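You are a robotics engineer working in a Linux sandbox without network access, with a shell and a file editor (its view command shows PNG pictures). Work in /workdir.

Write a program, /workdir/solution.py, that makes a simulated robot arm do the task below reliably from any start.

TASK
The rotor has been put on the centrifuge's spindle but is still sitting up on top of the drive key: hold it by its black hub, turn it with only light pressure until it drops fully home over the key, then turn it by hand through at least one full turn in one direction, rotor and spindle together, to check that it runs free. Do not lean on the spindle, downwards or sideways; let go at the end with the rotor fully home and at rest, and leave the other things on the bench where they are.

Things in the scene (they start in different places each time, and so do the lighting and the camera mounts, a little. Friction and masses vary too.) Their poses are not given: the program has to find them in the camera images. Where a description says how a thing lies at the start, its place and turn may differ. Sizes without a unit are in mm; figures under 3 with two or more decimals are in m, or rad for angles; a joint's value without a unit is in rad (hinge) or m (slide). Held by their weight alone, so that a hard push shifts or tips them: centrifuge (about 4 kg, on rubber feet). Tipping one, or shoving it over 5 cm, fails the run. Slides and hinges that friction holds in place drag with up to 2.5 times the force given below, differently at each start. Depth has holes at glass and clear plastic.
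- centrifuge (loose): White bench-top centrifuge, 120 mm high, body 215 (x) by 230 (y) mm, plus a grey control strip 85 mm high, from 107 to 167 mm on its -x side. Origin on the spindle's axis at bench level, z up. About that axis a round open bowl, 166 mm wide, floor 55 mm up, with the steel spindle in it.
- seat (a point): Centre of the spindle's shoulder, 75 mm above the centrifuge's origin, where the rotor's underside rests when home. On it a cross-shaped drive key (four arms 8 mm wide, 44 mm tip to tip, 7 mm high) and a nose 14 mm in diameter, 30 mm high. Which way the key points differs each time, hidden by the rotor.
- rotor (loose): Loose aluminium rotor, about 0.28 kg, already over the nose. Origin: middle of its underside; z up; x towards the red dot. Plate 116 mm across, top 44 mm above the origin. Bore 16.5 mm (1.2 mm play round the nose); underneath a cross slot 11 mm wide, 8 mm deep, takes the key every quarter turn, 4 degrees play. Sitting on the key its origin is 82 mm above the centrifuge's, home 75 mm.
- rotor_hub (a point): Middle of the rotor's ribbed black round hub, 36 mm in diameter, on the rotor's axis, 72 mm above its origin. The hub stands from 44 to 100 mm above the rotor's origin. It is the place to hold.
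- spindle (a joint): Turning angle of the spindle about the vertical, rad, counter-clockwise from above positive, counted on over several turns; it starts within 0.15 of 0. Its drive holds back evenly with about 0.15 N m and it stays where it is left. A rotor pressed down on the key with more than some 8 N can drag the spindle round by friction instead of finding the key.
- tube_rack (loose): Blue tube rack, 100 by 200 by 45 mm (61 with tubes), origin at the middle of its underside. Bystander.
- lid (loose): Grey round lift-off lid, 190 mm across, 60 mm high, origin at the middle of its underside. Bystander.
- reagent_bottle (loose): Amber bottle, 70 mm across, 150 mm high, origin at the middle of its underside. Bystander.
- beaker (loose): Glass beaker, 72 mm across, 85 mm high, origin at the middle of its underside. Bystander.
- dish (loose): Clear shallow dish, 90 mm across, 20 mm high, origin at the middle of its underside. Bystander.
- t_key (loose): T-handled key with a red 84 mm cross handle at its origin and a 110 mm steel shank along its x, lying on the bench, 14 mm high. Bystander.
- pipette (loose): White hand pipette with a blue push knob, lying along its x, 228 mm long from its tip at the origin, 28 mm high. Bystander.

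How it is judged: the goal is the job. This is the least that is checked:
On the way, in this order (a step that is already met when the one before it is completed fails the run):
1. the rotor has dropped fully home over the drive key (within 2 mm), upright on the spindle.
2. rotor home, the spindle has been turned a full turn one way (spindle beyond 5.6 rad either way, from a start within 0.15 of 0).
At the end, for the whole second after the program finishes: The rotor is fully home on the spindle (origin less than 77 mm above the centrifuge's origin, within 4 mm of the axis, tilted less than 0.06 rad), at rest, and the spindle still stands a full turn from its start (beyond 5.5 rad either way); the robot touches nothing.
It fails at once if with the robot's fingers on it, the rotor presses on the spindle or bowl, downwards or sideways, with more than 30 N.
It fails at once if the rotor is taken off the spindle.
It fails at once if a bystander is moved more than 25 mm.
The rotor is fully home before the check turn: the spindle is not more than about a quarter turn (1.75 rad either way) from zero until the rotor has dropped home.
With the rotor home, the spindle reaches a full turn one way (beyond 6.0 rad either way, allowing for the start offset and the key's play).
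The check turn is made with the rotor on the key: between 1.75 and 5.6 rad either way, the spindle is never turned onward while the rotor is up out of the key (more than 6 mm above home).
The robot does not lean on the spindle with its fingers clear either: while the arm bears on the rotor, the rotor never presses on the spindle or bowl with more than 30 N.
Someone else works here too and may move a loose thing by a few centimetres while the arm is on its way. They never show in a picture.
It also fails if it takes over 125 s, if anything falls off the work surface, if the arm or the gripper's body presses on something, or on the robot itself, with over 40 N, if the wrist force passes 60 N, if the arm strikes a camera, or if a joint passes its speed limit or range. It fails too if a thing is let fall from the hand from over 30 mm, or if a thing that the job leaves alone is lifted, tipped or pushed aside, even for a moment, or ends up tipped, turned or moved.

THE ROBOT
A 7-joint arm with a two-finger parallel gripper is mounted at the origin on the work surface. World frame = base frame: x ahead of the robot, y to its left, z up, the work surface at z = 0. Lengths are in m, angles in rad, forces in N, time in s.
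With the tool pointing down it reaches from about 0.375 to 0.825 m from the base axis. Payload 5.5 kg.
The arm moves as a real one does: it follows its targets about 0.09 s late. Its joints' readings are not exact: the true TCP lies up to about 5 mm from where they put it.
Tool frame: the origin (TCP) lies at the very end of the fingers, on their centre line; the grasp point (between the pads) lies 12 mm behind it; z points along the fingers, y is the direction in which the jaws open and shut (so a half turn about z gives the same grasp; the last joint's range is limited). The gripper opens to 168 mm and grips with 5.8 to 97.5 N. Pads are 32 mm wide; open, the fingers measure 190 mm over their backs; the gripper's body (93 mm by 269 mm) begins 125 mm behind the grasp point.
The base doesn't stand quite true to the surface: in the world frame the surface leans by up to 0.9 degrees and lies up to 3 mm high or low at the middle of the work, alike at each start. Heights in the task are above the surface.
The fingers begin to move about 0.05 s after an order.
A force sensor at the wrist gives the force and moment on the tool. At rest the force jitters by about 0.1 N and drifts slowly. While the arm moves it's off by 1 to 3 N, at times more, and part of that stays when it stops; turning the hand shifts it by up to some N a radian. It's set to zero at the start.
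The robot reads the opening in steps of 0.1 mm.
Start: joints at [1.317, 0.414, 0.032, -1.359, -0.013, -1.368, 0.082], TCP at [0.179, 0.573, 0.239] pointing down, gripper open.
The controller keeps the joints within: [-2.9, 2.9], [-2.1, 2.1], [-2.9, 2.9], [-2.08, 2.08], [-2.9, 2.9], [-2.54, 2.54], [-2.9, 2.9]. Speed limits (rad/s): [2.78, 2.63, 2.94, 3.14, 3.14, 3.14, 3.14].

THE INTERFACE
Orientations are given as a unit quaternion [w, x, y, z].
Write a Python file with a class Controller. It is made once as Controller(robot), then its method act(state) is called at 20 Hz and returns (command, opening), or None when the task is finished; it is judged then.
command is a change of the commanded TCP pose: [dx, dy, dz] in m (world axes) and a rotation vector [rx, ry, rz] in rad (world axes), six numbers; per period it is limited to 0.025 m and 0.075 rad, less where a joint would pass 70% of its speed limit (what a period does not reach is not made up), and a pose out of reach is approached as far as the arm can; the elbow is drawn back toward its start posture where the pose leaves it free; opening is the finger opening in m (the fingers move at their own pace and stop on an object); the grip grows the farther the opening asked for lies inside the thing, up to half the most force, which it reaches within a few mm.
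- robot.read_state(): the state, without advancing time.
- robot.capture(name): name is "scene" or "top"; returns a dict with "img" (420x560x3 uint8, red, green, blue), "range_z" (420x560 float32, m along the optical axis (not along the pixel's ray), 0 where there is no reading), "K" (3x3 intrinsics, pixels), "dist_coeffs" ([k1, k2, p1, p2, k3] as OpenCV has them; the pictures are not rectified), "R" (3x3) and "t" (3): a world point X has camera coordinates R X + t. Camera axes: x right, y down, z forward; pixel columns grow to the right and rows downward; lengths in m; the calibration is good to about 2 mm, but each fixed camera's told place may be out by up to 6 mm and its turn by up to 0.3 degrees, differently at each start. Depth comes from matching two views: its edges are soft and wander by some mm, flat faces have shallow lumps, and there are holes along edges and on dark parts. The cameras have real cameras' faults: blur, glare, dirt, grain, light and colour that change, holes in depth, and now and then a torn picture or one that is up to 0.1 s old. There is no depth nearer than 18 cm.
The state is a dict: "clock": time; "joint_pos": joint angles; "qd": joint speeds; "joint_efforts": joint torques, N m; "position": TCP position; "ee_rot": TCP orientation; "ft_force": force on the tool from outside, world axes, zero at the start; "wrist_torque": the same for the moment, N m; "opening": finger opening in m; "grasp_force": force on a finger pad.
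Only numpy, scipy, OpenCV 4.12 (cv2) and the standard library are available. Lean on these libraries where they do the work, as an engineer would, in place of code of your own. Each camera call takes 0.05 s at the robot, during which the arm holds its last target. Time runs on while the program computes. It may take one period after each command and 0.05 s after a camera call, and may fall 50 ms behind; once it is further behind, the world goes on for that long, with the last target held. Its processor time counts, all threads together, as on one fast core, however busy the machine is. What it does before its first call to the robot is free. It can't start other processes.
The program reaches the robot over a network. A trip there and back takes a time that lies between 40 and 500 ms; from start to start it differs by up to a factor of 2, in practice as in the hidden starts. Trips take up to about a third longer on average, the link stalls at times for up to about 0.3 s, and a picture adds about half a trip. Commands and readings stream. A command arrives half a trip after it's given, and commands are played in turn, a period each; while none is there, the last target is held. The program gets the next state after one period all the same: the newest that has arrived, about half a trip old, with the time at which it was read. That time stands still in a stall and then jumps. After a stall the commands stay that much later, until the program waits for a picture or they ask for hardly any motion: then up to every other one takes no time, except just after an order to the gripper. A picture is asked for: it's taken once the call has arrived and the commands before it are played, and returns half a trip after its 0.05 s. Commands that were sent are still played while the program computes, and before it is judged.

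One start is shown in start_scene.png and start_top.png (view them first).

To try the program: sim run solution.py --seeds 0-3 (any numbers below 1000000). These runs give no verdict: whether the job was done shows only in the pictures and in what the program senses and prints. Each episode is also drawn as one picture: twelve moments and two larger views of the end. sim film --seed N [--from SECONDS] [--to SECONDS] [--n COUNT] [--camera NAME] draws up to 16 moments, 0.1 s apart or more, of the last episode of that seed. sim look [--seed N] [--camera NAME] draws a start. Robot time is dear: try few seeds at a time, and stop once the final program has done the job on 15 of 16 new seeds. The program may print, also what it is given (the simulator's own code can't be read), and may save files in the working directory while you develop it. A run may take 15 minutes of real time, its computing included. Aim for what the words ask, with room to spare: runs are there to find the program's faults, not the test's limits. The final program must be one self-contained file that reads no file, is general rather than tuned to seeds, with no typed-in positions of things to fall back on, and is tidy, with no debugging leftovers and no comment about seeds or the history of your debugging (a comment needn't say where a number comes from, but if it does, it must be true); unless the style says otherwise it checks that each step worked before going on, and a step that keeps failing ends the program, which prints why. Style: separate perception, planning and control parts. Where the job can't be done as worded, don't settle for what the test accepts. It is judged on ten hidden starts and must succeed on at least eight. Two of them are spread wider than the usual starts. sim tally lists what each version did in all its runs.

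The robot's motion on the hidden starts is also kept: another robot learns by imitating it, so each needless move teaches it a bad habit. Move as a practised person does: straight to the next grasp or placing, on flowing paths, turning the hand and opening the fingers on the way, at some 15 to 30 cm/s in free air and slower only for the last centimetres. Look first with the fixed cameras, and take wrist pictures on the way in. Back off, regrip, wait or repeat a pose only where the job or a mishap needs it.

View /workdir/start_scene.png

View /workdir/start_top.png

```bash
cd /workdir; ls -la; sim --help; sim run --help; sim film --help; sim look --help; nproc; python3 -c "import matplotlib; print('mpl')"
```

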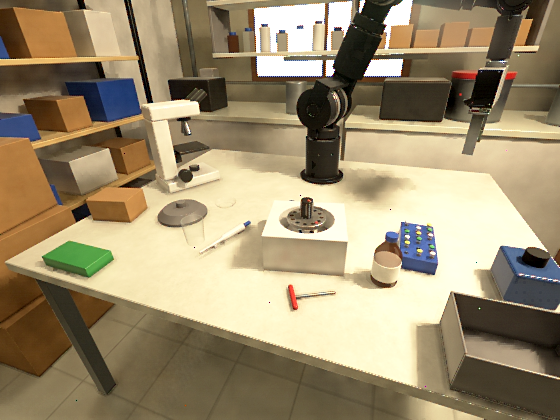

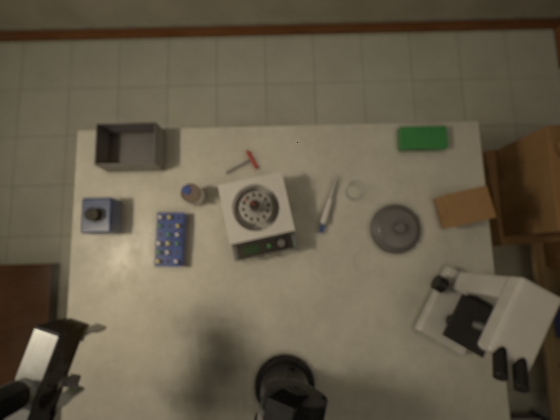

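```text
total 536
drwxr-xr-x  3 agent agent   4096 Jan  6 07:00 .
drwxr-xr-x 23 root  root    4096 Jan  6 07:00 ..
drwxr-xr-x  2 agent agent   4096 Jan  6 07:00 pics
-rw-r--r--  1 agent agent 332895 Jan  1  1970 start_scene.png
-rw-r--r--  1 agent agent 197522 Jan  1  1970 start_top.png
usage: sim [-h] {run,look,film,tally} ...

positional arguments:
  {run,look,film,tally}

options:
  -h, --help            show this help message and exit
usage: sim run [-h] [--seeds SEEDS] [--film] program

positional arguments:
  program

options:
  -h, --help     show this help message and exit
  --seeds SEEDS
  --film
usage: sim film [-h] [--seed SEED] [--from START] [--to STOP] [--n N]
                [--camera CAMERA]

options:
  -h, --help       show this help message and exit
  --seed SEED
  --from START
  --to STOP
  --n N
  --camera CAMERA
usage: sim look [-h] [--seed SEED] [--camera CAMERA]

options:
  -h, --help       show this help message and exit
  --seed SEED
  --camera CAMERA
4
Traceback (most recent call last):
  File "<string>", line 1, in <module>
    import matplotlib; print('mpl')
    ^^^^^^^^^^^^^^^^^
ModuleNotFoundError: No module named 'matplotlib'
```

```bash
cd /workdir; mkdir -p data; cat > probe.py <<'E'
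import numpy as np, pickle, time, os
class Controller:
    def __init__(s, robot):
        s.r=robot
        st=robot.read_state(); print(st)
        caps=[]
        for n in ["scene","top","scene","top","scene","top"]:
            c=robot.capture(n); caps.append((n,c)); print(n, robot.read_state()["clock"])
        k=len(os.listdir('/workdir/data'))
        pickle.dump((st,caps),open(f'/workdir/data/c{k}.pkl','wb'))
        print(k,[a for a in dir(robot) if a[0]!='_'])
    def act(s,st): return None
E
sim run probe.py --seeds 0-5; ls data pics
```

```text
seed 0: ran (4.64 s)
  peaks (forces smoothed over 0.04 s; joint_speed as a share of its limit): {'wrist_N': 0.07, 'joint_speed': 0.0}
  printed:
    {'clock': 0.0, 'joint_pos': array([ 1.31748951,  0.41455321,  0.03216088, -1.35974848, -0.01312658,
           -1.36842095,  0.08151465]), 'qd': array([-0.00123904, -0.00047055, -0.0010297 , -0.00023591,  0.00024742,
            0.00227291,  0.00018829]), 'joint_efforts': array([ 2.94465532e-01, -8.86871976e+01, -3.33754414e+00,  3.53636149e+01,
           -1.70490353e+00,  1.06943520e-02,  1.15811525e-02]), 'position': array([0.17878069, 0.57247505, 0.2380109 ]), 'ee_rot': array([ 2.66335819e-04,  8.05645521e-01,  5.92397737e-01, -3.79336919e-04]), 'ft_force': array([0., 0., 0.]), 'wrist_torque': array([-0.00373872, -0.00241834, -0.00562362]), 'grasp_force': 0.0, 'opening': 0.167713}
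    scene 0.3833
    top 0.9833
    scene 1.5
    top 2.0833
    scene 2.5583
    top 3.1917
    3 ['Unreachable', 'capture', 'read_state']
seed 1: ran (4.31 s)
  peaks (forces smoothed over 0.04 s; joint_speed as a share of its limit): {'wrist_N': 0.07, 'joint_speed': 0.0}
  printed:
    {'clock': 0.0, 'joint_pos': array([ 1.31749889,  0.41456182,  0.03214779, -1.35975783, -0.01312392,
           -1.36839613,  0.08149609]), 'qd': array([-1.06013197e-03, -1.61791257e-05,  1.30454222e-03,  8.22516257e-04,
            4.01001390e-04,  1.34421668e-03,  5.38805043e-04]), 'joint_efforts': array([ 2.96159174e-01, -8.86745953e+01, -3.33148576e+00,  3.53786166e+01,
           -1.69367757e+00,  1.55345179e-02,  1.13838344e-02]), 'position': array([0.17878231, 0.57247869, 0.23800248]), 'ee_rot': array([ 2.65023250e-04,  8.05640920e-01,  5.92403998e-01, -3.76026397e-04]), 'ft_force': array([0., 0., 0.]), 'wrist_torque': array([ 0.00554945, -0.01269688,  0.0037565 ]), 'grasp_force': 0.0, 'opening': 0.167713}
    scene 0.3417
    top 0.8333
    scene 1.3083
    top 1.7833
    scene 2.3417
    top 2.85
    0 ['Unreachable', 'capture', 'read_state']
seed 2: ran (4.58 s)
  peaks (forces smoothed over 0.04 s; joint_speed as a share of its limit): {'wrist_N': 0.07, 'joint_speed': 0.0}
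  printed:
    {'clock': 0.0, 'joint_pos': array([ 1.31751153,  0.41456214,  0.03215382, -1.35974936, -0.01313414,
           -1.36838859,  0.08150235]), 'qd': array([ 0.00074712,  0.00047197,  0.00071677, -0.00112787,  0.00024997,
            0.00071994,  0.00016061]), 'joint_efforts': array([ 2.94238182e-01, -8.86861628e+01, -3.35032089e+00,  3.53634775e+01,
           -1.70145100e+00,  1.15496522e-02, -2.05022660e-03]), 'position': array([0.17877795, 0.57248925, 0.238006  ]), 'ee_rot': array([ 2.62722258e-04,  8.05636819e-01,  5.92409581e-01, -3.67590093e-04]), 'ft_force': array([0., 0., 0.]), 'wrist_torque': array([ 0.00139761,  0.00729142, -0.00397118]), 'grasp_force': 0.0, 'opening': 0.167713}
    scene 0.3417
    top 0.8667
    scene 1.3917
    top 1.9917
    scene 2.5333
    top 3.1
    2 ['Unreachable', 'capture', 'read_state']
seed 3: ran (4.76 s)
  peaks (forces smoothed over 0.04 s; joint_speed as a share of its limit): {'wrist_N': 0.07, 'joint_speed': 0.0}
  printed:
    {'clock': 0.0, 'joint_pos': array([ 1.31750242,  0.41456045,  0.03214445, -1.35975042, -0.01311129,
           -1.36840107,  0.08150531]), 'qd': array([ 1.08477909e-04,  7.13441959e-04, -2.57885050e-04, -8.43004006e-04,
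           -3.42784160e-04, -3.28902877e-04,  1.05758059e-06]), 'joint_efforts': array([ 3.07032801e-01, -8.86807812e+01, -3.34374137e+00,  3.53519684e+01,
           -1.70177864e+00,  1.88643429e-02,  1.40139881e-02]), 'position': array([0.17877715, 0.57248128, 0.23800573]), 'ee_rot': array([ 2.59647178e-04,  8.05644291e-01,  5.92399414e-01, -3.78196513e-04]), 'ft_force': array([0., 0., 0.]), 'wrist_torque': array([-0.0036934 , -0.00513449, -0.00785153]), 'grasp_force': 0.0, 'opening': 0.167713}
    scene 0.425
    top 0.9833
    scene 1.5
    top 2.15
    scene 2.6833
    top 3.25
    1 ['Unreachable', 'capture', 'read_state']
seed 4: ran (5.9 s)
  peaks (forces smoothed over 0.04 s; joint_speed as a share of its limit): {'wrist_N': 0.07, 'joint_speed': 0.0}
  printed:
    {'clock': 0.0, 'joint_pos': array([ 1.3175011 ,  0.41456221,  0.03215117, -1.3597429 , -0.01312197,
           -1.36840171,  0.08148494]), 'qd': array([-3.69306524e-04, -5.07155879e-04, -5.78126600e-04,  5.26347007e-05,
            1.26457084e-04,  1.70444246e-04, -2.11463631e-06]), 'joint_efforts': array([ 2.98760736e-01, -8.86963619e+01, -3.34834666e+00,  3.53657886e+01,
           -1.70751158e+00,  2.81403226e-02, -5.10313199e-03]), 'position': array([0.17877965, 0.57248533, 0.238008  ]), 'ee_rot': array([ 2.60845455e-04,  8.05636218e-01,  5.92410396e-01, -3.73702313e-04]), 'ft_force': array([0., 0., 0.]), 'wrist_torque': array([ 0.01458356, -0.01047452,  0.01566108]), 'grasp_force': 0.0, 'opening': 0.167713}
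    scene 0.475
    top 1.35
    scene 2.15
    top 2.8417
    scene 3.625
    top 4.3083
    5 ['Unreachable', 'capture', 'read_state']
seed 5: ran (4.93 s)
  peaks (forces smoothed over 0.04 s; joint_speed as a share of its limit): {'wrist_N': 0.07, 'joint_speed': 0.0}
  printed:
    {'clock': 0.0, 'joint_pos': array([ 1.31750313,  0.41455226,  0.03214873, -1.35976474, -0.01312018,
           -1.36841351,  0.0814821 ]), 'qd': array([-0.00061566, -0.00104837,  0.00035561, -0.00025499,  0.00019651,
           -0.00112756, -0.00071147]), 'joint_efforts': array([ 3.04017123e-01, -8.86994228e+01, -3.33679645e+00,  3.53461676e+01,
           -1.70978569e+00,  8.41989159e-03,  1.67239602e-02]), 'position': array([0.17877547, 0.57246982, 0.23800515]), 'ee_rot': array([ 2.68434531e-04,  8.05635456e-01,  5.92411423e-01, -3.82817547e-04]), 'ft_force': array([0., 0., 0.]), 'wrist_torque': array([-0.00123248,  0.00329896,  0.00528826]), 'grasp_force': 0.0, 'opening': 0.167713}
    scene 0.525
    top 1.0833
    scene 1.6583
    top 2.2667
    scene 2.8417
    top 3.3917
    4 ['Unreachable', 'capture', 'read_state']
6 run
data:
c0.pkl
c1.pkl
c2.pkl
c3.pkl
c4.pkl
c5.pkl

pics:
```

```bash
cd /workdir; cat > v.py <<'E'
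import pickle,numpy as np,cv2,sys
np.set_printoptions(precision=4,suppress=True)
def cloud(c):
    h,w=c['range_z'].shape
    uv=np.stack(np.meshgrid(np.arange(w),np.arange(h)),-1).reshape(-1,1,2).astype(np.float64)
    n=cv2.undistortPoints(uv,np.array(c['K']),np.array(c['dist_coeffs'])).reshape(h,w,2)
    z=c['range_z']
    P=np.dstack([n*z[...,None],z])
    return (P-c['t'])@np.array(c['R'])
if __name__=='__main__':
  rows=[]
  for k in range(6):
    st,caps=pickle.load(open(f'data/c{k}.pkl','rb'))
    row=[]
    for n,c in caps[:2]:
        if k<2: print(n,c['K'],c['dist_coeffs'],-c['R'].T@c['t'],c['R'],c.keys())
        W=cloud(c)
        m=(c['range_z']>0)&(W[...,2]>0.11)&(W[...,2]<0.13)&(W[...,0]>.35)&(W[...,0]<.85)&(abs(W[...,1])<.3)
        v,u=np.nonzero(m);u0,v0=int(np.median(u)),int(np.median(v))
        print(k,n,np.median(W[m],0))
        s=(slice(v0-50,v0+50),slice(u0-50,u0+50))
        row.append(cv2.resize(c['img'][s][...,::-1],None,fx=4,fy=4,interpolation=cv2.INTER_CUBIC))
        d=cv2.applyColorMap(np.clip(W[...,2][s]/.2*255,0,255).astype(np.uint8),cv2.COLORMAP_TURBO); d[c['range_z'][s]==0]=0
        row.append(cv2.resize(d,None,fx=4,fy=4,interpolation=cv2.INTER_NEAREST))
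    rows.append(np.hstack(row))
  cv2.imwrite('a.png',np.vstack(rows[:3]));cv2.imwrite('b.png',np.vstack(rows[3:]))
E
python3 v.py
```

View /workdir/a.png

View /workdir/b.png

```text
scene [[286.9611   0.     279.5   ]
 [  0.     286.9611 209.5   ]
 [  0.       0.       1.    ]] [-0.0058  0.0002  0.      0.      0.    ] [1.3302 0.2548 0.5306] [[-0.3355  0.942  -0.0016]
 [ 0.4684  0.1653 -0.8679]
 [-0.8174 -0.2919 -0.4967]] dict_keys(['img', 'range_z', 'K', 'dist_coeffs', 'R', 't'])
0 scene [0.6459 0.129  0.1152]
top [[332.5875   0.     279.5875]
 [  0.     332.5875 211.95  ]
 [  0.       0.       1.    ]] [0. 0. 0. 0. 0.] [0.4362 0.0015 1.2623] [[-0.0199 -0.9998  0.0046]
 [-0.9859  0.0189 -0.1663]
 [ 0.1662 -0.0079 -0.9861]] dict_keys(['img', 'range_z', 'K', 'dist_coeffs', 'R', 't'])
0 top [0.6025 0.1229 0.1219]
scene [[286.9611   0.     279.5   ]
 [  0.     286.9611 209.5   ]
 [  0.       0.       1.    ]] [-0.0058  0.0002  0.      0.      0.    ] [1.3459 0.2671 0.556 ] [[-0.3646  0.931  -0.0169]
 [ 0.4813  0.1729 -0.8593]
 [-0.7971 -0.3215 -0.5112]] dict_keys(['img', 'range_z', 'K', 'dist_coeffs', 'R', 't'])
1 scene [0.5438 0.1982 0.116 ]
top [[332.5875   0.     279.5875]
 [  0.     332.5875 211.95  ]
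 [  0.       0.       1.    ]] [0. 0. 0. 0. 0.] [0.4607 0.0018 1.2687] [[ 0.0233 -0.9997  0.0016]
 [-0.991  -0.0233 -0.1316]
 [ 0.1316  0.0015 -0.9913]] dict_keys(['img', 'range_z', 'K', 'dist_coeffs', 'R', 't'])
1 top [0.5038 0.1852 0.1211]
2 scene [0.4559 0.0294 0.1158]
2 top [0.448  0.0137 0.1191]
3 scene [0.4888 0.1556 0.1246]
3 top [0.4427 0.1267 0.1171]
4 scene [0.6425 0.0667 0.1203]
4 top [0.6011 0.0499 0.1182]
5 scene [0.6217 0.0758 0.1247]
5 top [0.5561 0.0446 0.1166]
```

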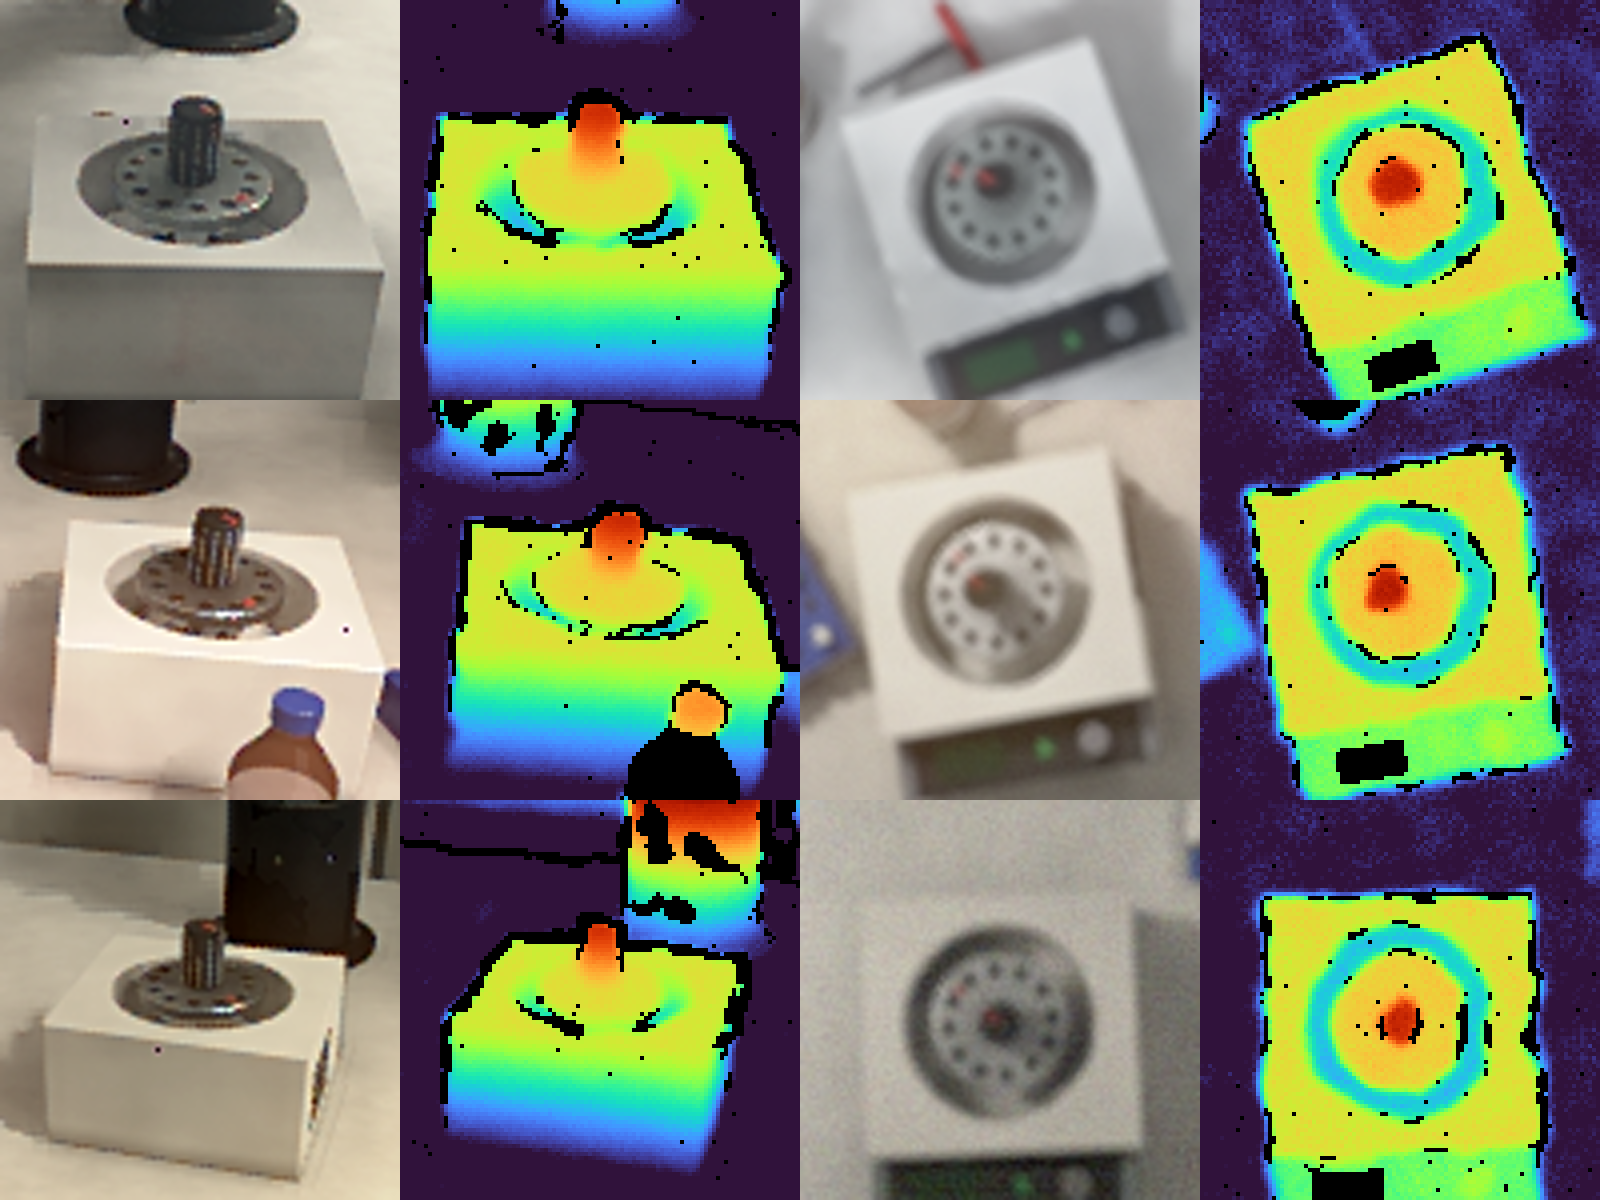

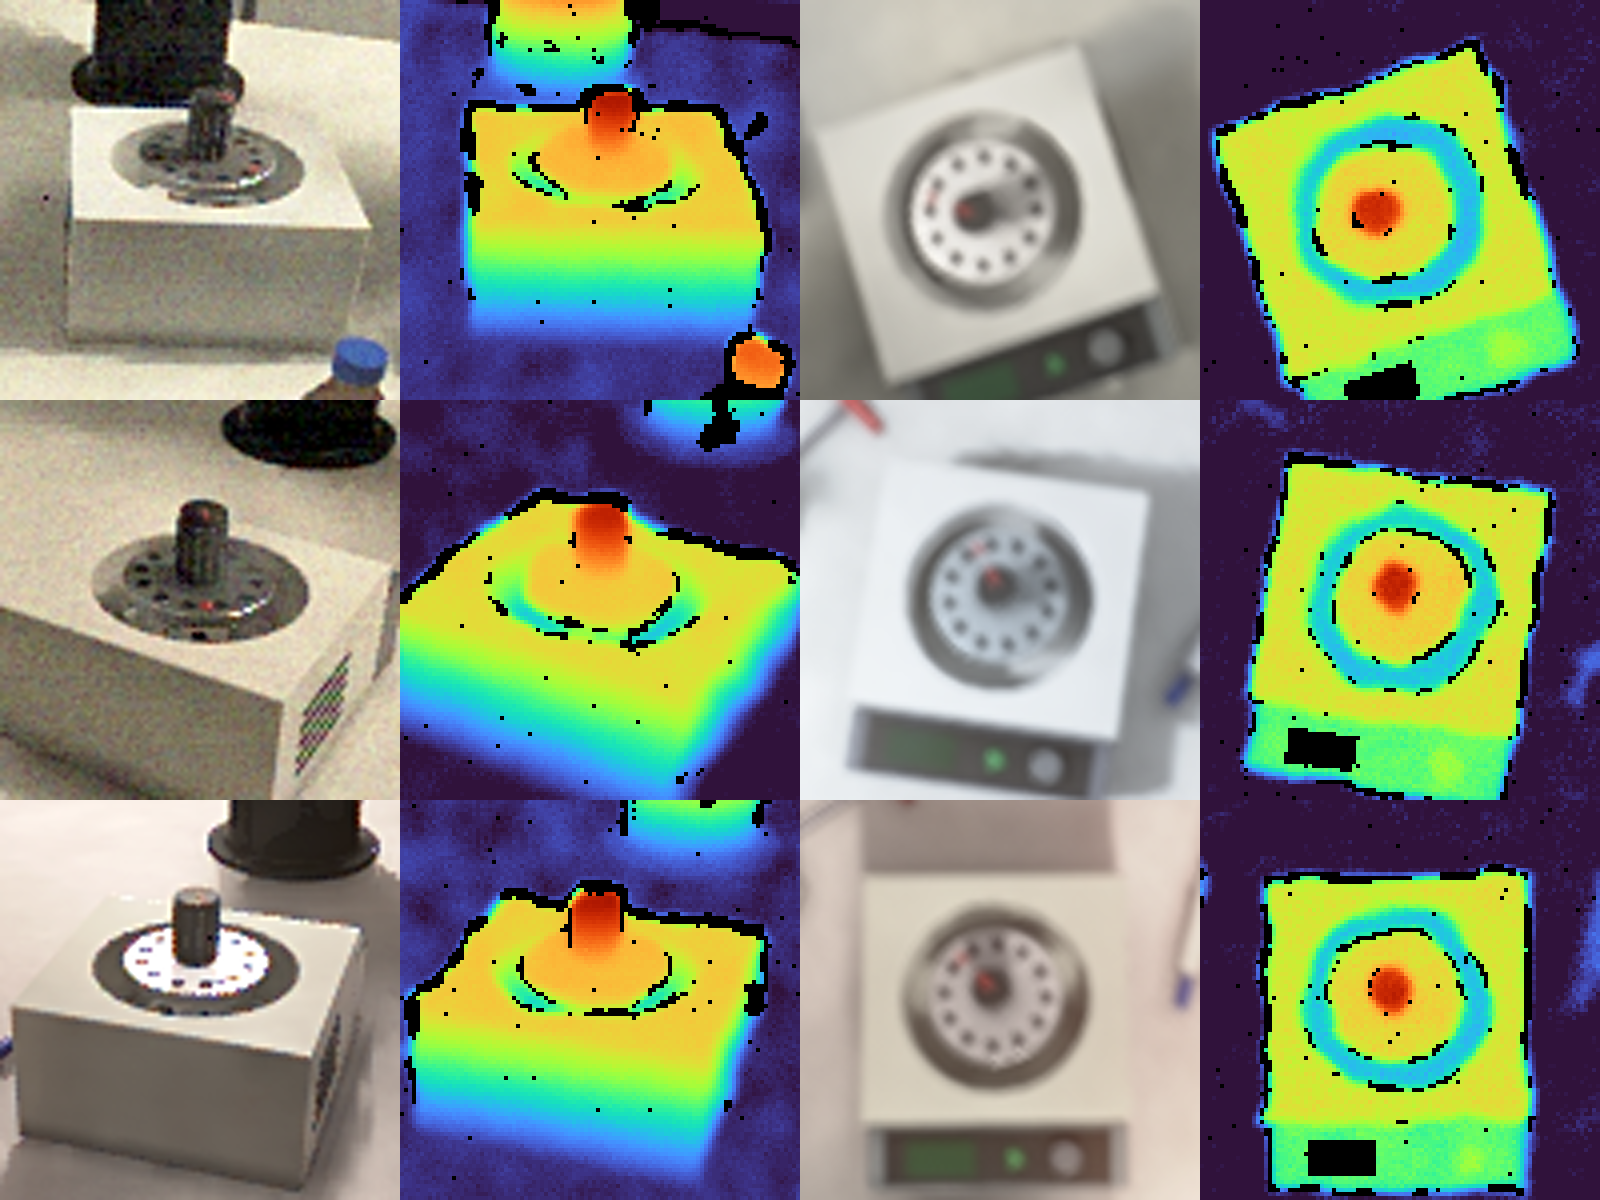

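```bash
cd /workdir; cat > perc.py <<'E'
import numpy as np, cv2
from scipy import ndimage, optimize
DECK=0.120; BOWL_R=0.083; HUB_R=0.018
class View:
    def __init__(s,shot):
        s.K,s.dist,s.R,s.t=(np.asarray(shot[k],float) for k in("K","dist_coeffs","R","t"))
        s.img=shot["img"]; z=shot["range_z"]; h,w=z.shape
        uv=np.dstack(np.meshgrid(np.arange(w),np.arange(h))).reshape(-1,1,2).astype(np.float32)
        rays=cv2.undistortPoints(uv,s.K,s.dist).reshape(h,w,2)
        s.grid=(np.dstack([rays*z[...,None],z])-s.t)@s.R
        s.points=s.grid[z>0]; s.eye=-s.R.T@s.t
    def project(s,P):
        P=np.asarray(P,float)
        uv,_=cv2.projectPoints(P.reshape(-1,3),cv2.Rodrigues(s.R)[0],s.t,s.K,s.dist)
        return uv.reshape(P.shape[:-1]+(2,))
def fit_plane(P,tols):
    A=np.c_[P[:,:2],np.ones(len(P))]; c=np.array([0,0,np.median(P[:,2])])
    for tol in tols:
        m=abs(A@c-P[:,2])<tol
        c=np.linalg.lstsq(A[m],P[m,2],rcond=None)[0]
    return c
def bench(v):
    P=v.points[::5]; P=P[(P[:,0]>.15)&(P[:,0]<.9)&(abs(P[:,1])<.5)&(abs(P[:,2])<.03)]
    return fit_plane(P,(.015,.008,.005,.005))
def coarse(v,pl):
    P=v.points; h=P[:,2]-P[:,:2]@pl[:2]-pl[2]
    cell=.005; lo=np.array([.2,-.7]); n=(160,280)
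    def occ(a,b):
        Q=P[(h>a)&(h<b)]
        return (np.histogram2d(Q[:,0],Q[:,1],n,[(lo[0],lo[0]+n[0]*cell),(lo[1],lo[1]+n[1]*cell)])[0]>0).astype(np.float32)
    r=np.hypot(*np.mgrid[-22:23,-22:23])*cell
    def share(m,a,b):
        k=((r>=a)&(r<b)).astype(np.float32); return cv2.filter2D(m,-1,k/k.sum(),borderType=cv2.BORDER_CONSTANT)
    hub=occ(.145,.195); flat=occ(.108,.137)
    sc=share(hub,0,.021)*share(flat,.025,.055)*share(flat,.087,.107)
    i=np.unravel_index(sc.argmax(),n)
    return lo+(np.array(i)+.5)*cell, sc.max(), sc
def rim(v,xy,pl):
    P=v.points
    P=P[np.hypot(*(P[:,:2]-xy).T)<.13]
    grey=cv2.cvtColor(v.img,cv2.COLOR_RGB2GRAY).astype(np.float32)
    ang=np.linspace(0,2*np.pi,90,endpoint=False); d=np.c_[np.cos(ang),np.sin(ang)]
    for span in (.016,.008):
        r=np.hypot(*(P[:,:2]-xy).T); h=P[:,2]-P[:,:2]@pl[:2]-pl[2]
        deck=np.median(h[(r>.088)&(r<.104)&(abs(h-DECK)<.015)])
        rad=BOWL_R+np.arange(-span,span+1e-6,.0005)
        Q=xy+d[:,None]*rad[None,:,None]
        uv=v.project(np.dstack([Q,Q@pl[:2]+pl[2]+deck])).astype(np.float32)
        prof=ndimage.map_coordinates(grey,[uv[...,1],uv[...,0]],order=1)
        g=ndimage.gaussian_filter1d(prof,3,axis=1,order=1,mode='nearest')
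        k=g.argmax(1); E=Q[np.arange(len(d)),k]; ok=(k>0)&(k<len(rad)-1)
        E=E[ok]
        f=optimize.least_squares(lambda c:np.hypot(*(E-c[:2]).T)-c[2],np.r_[xy,BOWL_R],loss='cauchy',f_scale=.001)
        xy=f.x[:2]
    return np.r_[xy,xy@pl[:2]+pl[2]+deck],f.x[2],(abs(f.fun)<.0015).sum()/len(d),deck
if __name__=='__main__':
    import pickle,time
    np.set_printoptions(precision=4,suppress=True,linewidth=200)
    for k in range(6):
        st,caps=pickle.load(open(f'data/c{k}.pkl','rb'))
        for n,c in sorted(caps,key=lambda x:x[0]):
            t=time.time();v=View(c);pl=bench(v);xy,s,sc=coarse(v,pl)
            i=((xy-[.2,-.7])/.005).astype(int); sc[max(i[0]-10,0):i[0]+10,i[1]-10:i[1]+10]=0
            p,r,q,dk=rim(v,xy,pl)
            print(k,n[:3],v.eye,np.degrees(pl[:2]).round(2),xy,'%.2f %.2f'%(s,sc.max()),p,'%.4f %.2f %.4f t%.2f'%(r,q,dk,time.time()-t))
E
python3 perc.py
```

```text
0 sce [1.3302 0.2548 0.5306] [ 0.29 -0.32] [0.6175 0.1175] 0.37 0.01 [0.6155 0.1131 0.1146] 0.0826 0.79 0.1202 t0.08
0 sce [1.3302 0.2548 0.5306] [ 0.28 -0.32] [0.6225 0.1125] 0.37 0.02 [0.6161 0.1133 0.115 ] 0.0825 0.82 0.1205 t0.07
0 sce [1.3302 0.2548 0.5306] [ 0.29 -0.33] [0.6175 0.1175] 0.35 0.01 [0.6166 0.1134 0.1153] 0.0826 0.86 0.1208 t0.06
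0 top [0.4362 0.0015 1.2623] [ 0.17 -0.17] [0.6125 0.1225] 0.85 0.00 [0.6067 0.1189 0.1218] 0.0783 0.80 0.1186 t0.06
0 top [0.4362 0.0015 1.2623] [ 0.19 -0.19] [0.6125 0.1225] 0.82 0.00 [0.6064 0.1188 0.1218] 0.0782 0.80 0.1187 t0.06
0 top [0.4362 0.0015 1.2623] [ 0.17 -0.18] [0.6125 0.1225] 0.91 0.00 [0.6065 0.1189 0.1218] 0.0782 0.81 0.1186 t0.06
1 sce [1.3459 0.2671 0.556 ] [ 0.32 -0.55] [0.5125 0.1975] 0.24 0.00 [0.5123 0.1943 0.116 ] 0.0820 0.84 0.1201 t0.06
1 sce [1.3459 0.2671 0.556 ] [ 0.31 -0.57] [0.5175 0.1925] 0.29 0.02 [0.5113 0.1942 0.1154] 0.0821 0.83 0.1195 t0.05
1 sce [1.3459 0.2671 0.556 ] [ 0.33 -0.58] [0.5125 0.1975] 0.28 0.01 [0.5118 0.1943 0.1157] 0.0820 0.83 0.1199 t0.05
1 top [0.4607 0.0018 1.2687] [ 0.23 -0.68] [0.5125 0.1925] 0.66 0.00 [0.5135 0.1906 0.1207] 0.0815 0.68 0.1188 t0.06
1 top [0.4607 0.0018 1.2687] [ 0.22 -0.67] [0.5125 0.1925] 0.56 0.00 [0.5134 0.1905 0.1215] 0.0814 0.73 0.1195 t0.06
1 top [0.4607 0.0018 1.2687] [ 0.2  -0.67] [0.5125 0.1925] 0.66 0.00 [0.5135 0.1906 0.1216] 0.0814 0.71 0.1197 t0.06
2 sce [1.3466 0.2826 0.5546] [ 0.23 -0.22] [0.4275 0.0175] 0.15 0.00 [0.4248 0.0168 0.1157] 0.0816 0.78 0.1206 t0.06
2 sce [1.3466 0.2826 0.5546] [ 0.24 -0.22] [0.4225 0.0175] 0.15 0.00 [0.4231 0.0163 0.1149] 0.0818 0.79 0.1198 t0.06
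2 sce [1.3466 0.2826 0.5546] [ 0.22 -0.21] [0.4275 0.0125] 0.13 0.00 [0.425  0.0168 0.1157] 0.0815 0.78 0.1205 t0.06
2 top [0.4476 0.0185 1.2676] [ 0.46 -0.44] [0.4325 0.0125] 0.74 0.00 [0.4319 0.0149 0.1176] 0.0800 0.73 0.1194 t0.06
2 top [0.4476 0.0185 1.2676] [ 0.43 -0.47] [0.4325 0.0125] 0.74 0.00 [0.4314 0.0154 0.1178] 0.0802 0.68 0.1196 t0.05
2 top [0.4476 0.0185 1.2676] [ 0.44 -0.46] [0.4325 0.0125] 0.78 0.00 [0.4318 0.015  0.1181] 0.0802 0.64 0.1198 t0.06
3 sce [1.3273 0.2765 0.5688] [-0.02 -0.26] [0.4375 0.1425] 0.20 0.01 [0.4297 0.1405 0.127 ] 0.0814 0.74 0.1184 t0.05
3 sce [1.3273 0.2765 0.5688] [-0.04 -0.24] [0.4325 0.1425] 0.21 0.00 [0.4283 0.1401 0.1264] 0.0815 0.71 0.1176 t0.06
3 sce [1.3273 0.2765 0.5688] [-0.05 -0.23] [0.4325 0.1425] 0.24 0.00 [0.4307 0.1408 0.1273] 0.0811 0.79 0.1186 t0.05
3 top [ 0.4538 -0.0092  1.2415] [ 0.22 -0.38] [0.4325 0.1425] 0.84 0.00 [0.4347 0.1423 0.1162] 0.0822 0.76 0.1202 t0.06
3 top [ 0.4538 -0.0092  1.2415] [ 0.21 -0.38] [0.4325 0.1425] 0.83 0.00 [0.4347 0.1424 0.1159] 0.0823 0.78 0.1200 t0.06
3 top [ 0.4538 -0.0092  1.2415] [ 0.22 -0.41] [0.4325 0.1425] 0.86 0.00 [0.4347 0.1423 0.1161] 0.0822 0.78 0.1202 t0.05
4 sce [1.3337 0.2642 0.5548] [ 0.07 -0.63] [0.6075 0.0475] 0.37 0.01 [0.6079 0.0486 0.121 ] 0.0823 0.82 0.1213 t0.05
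4 sce [1.3337 0.2642 0.5548] [ 0.08 -0.62] [0.6075 0.0475] 0.33 0.01 [0.6071 0.0482 0.1204] 0.0823 0.82 0.1206 t0.05
4 sce [1.3337 0.2642 0.5548] [ 0.13 -0.62] [0.6075 0.0475] 0.35 0.01 [0.607  0.0481 0.1204] 0.0824 0.80 0.1208 t0.05
4 top [0.4462 0.0133 1.2533] [ 0.22 -0.45] [0.6075 0.0525] 0.86 0.00 [0.6066 0.0518 0.1172] 0.0798 0.71 0.1194 t0.06
4 top [0.4462 0.0133 1.2533] [ 0.23 -0.46] [0.6125 0.0525] 0.80 0.00 [0.6066 0.0517 0.1171] 0.0798 0.70 0.1191 t0.05
4 top [0.4462 0.0133 1.2533] [ 0.23 -0.45] [0.6075 0.0525] 0.79 0.00 [0.6066 0.0517 0.1173] 0.0798 0.71 0.1193 t0.06
5 sce [1.3434 0.2922 0.5554] [ 0.05 -0.45] [0.5675 0.0525] 0.25 0.01 [0.5659 0.0493 0.1268] 0.0821 0.82 0.1196 t0.05
5 sce [1.3434 0.2922 0.5554] [ 0.07 -0.45] [0.5675 0.0525] 0.26 0.00 [0.5657 0.0492 0.1268] 0.0821 0.81 0.1196 t0.06
5 sce [1.3434 0.2922 0.5554] [ 0.04 -0.43] [0.5675 0.0525] 0.24 0.01 [0.5661 0.0494 0.127 ] 0.0818 0.82 0.1198 t0.06
5 top [ 0.4373 -0.0115  1.2659] [ 0.17 -0.51] [0.5625 0.0475] 0.78 0.00 [0.5585 0.0476 0.1154] 0.0802 0.67 0.1188 t0.06
5 top [ 0.4373 -0.0115  1.2659] [ 0.13 -0.53] [0.5625 0.0475] 0.79 0.00 [0.5585 0.0476 0.1152] 0.0801 0.64 0.1186 t0.06
5 top [ 0.4373 -0.0115  1.2659] [ 0.13 -0.53] [0.5625 0.0475] 0.85 0.00 [0.5585 0.0476 0.1155] 0.0802 0.64 0.1187 t0.06
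```

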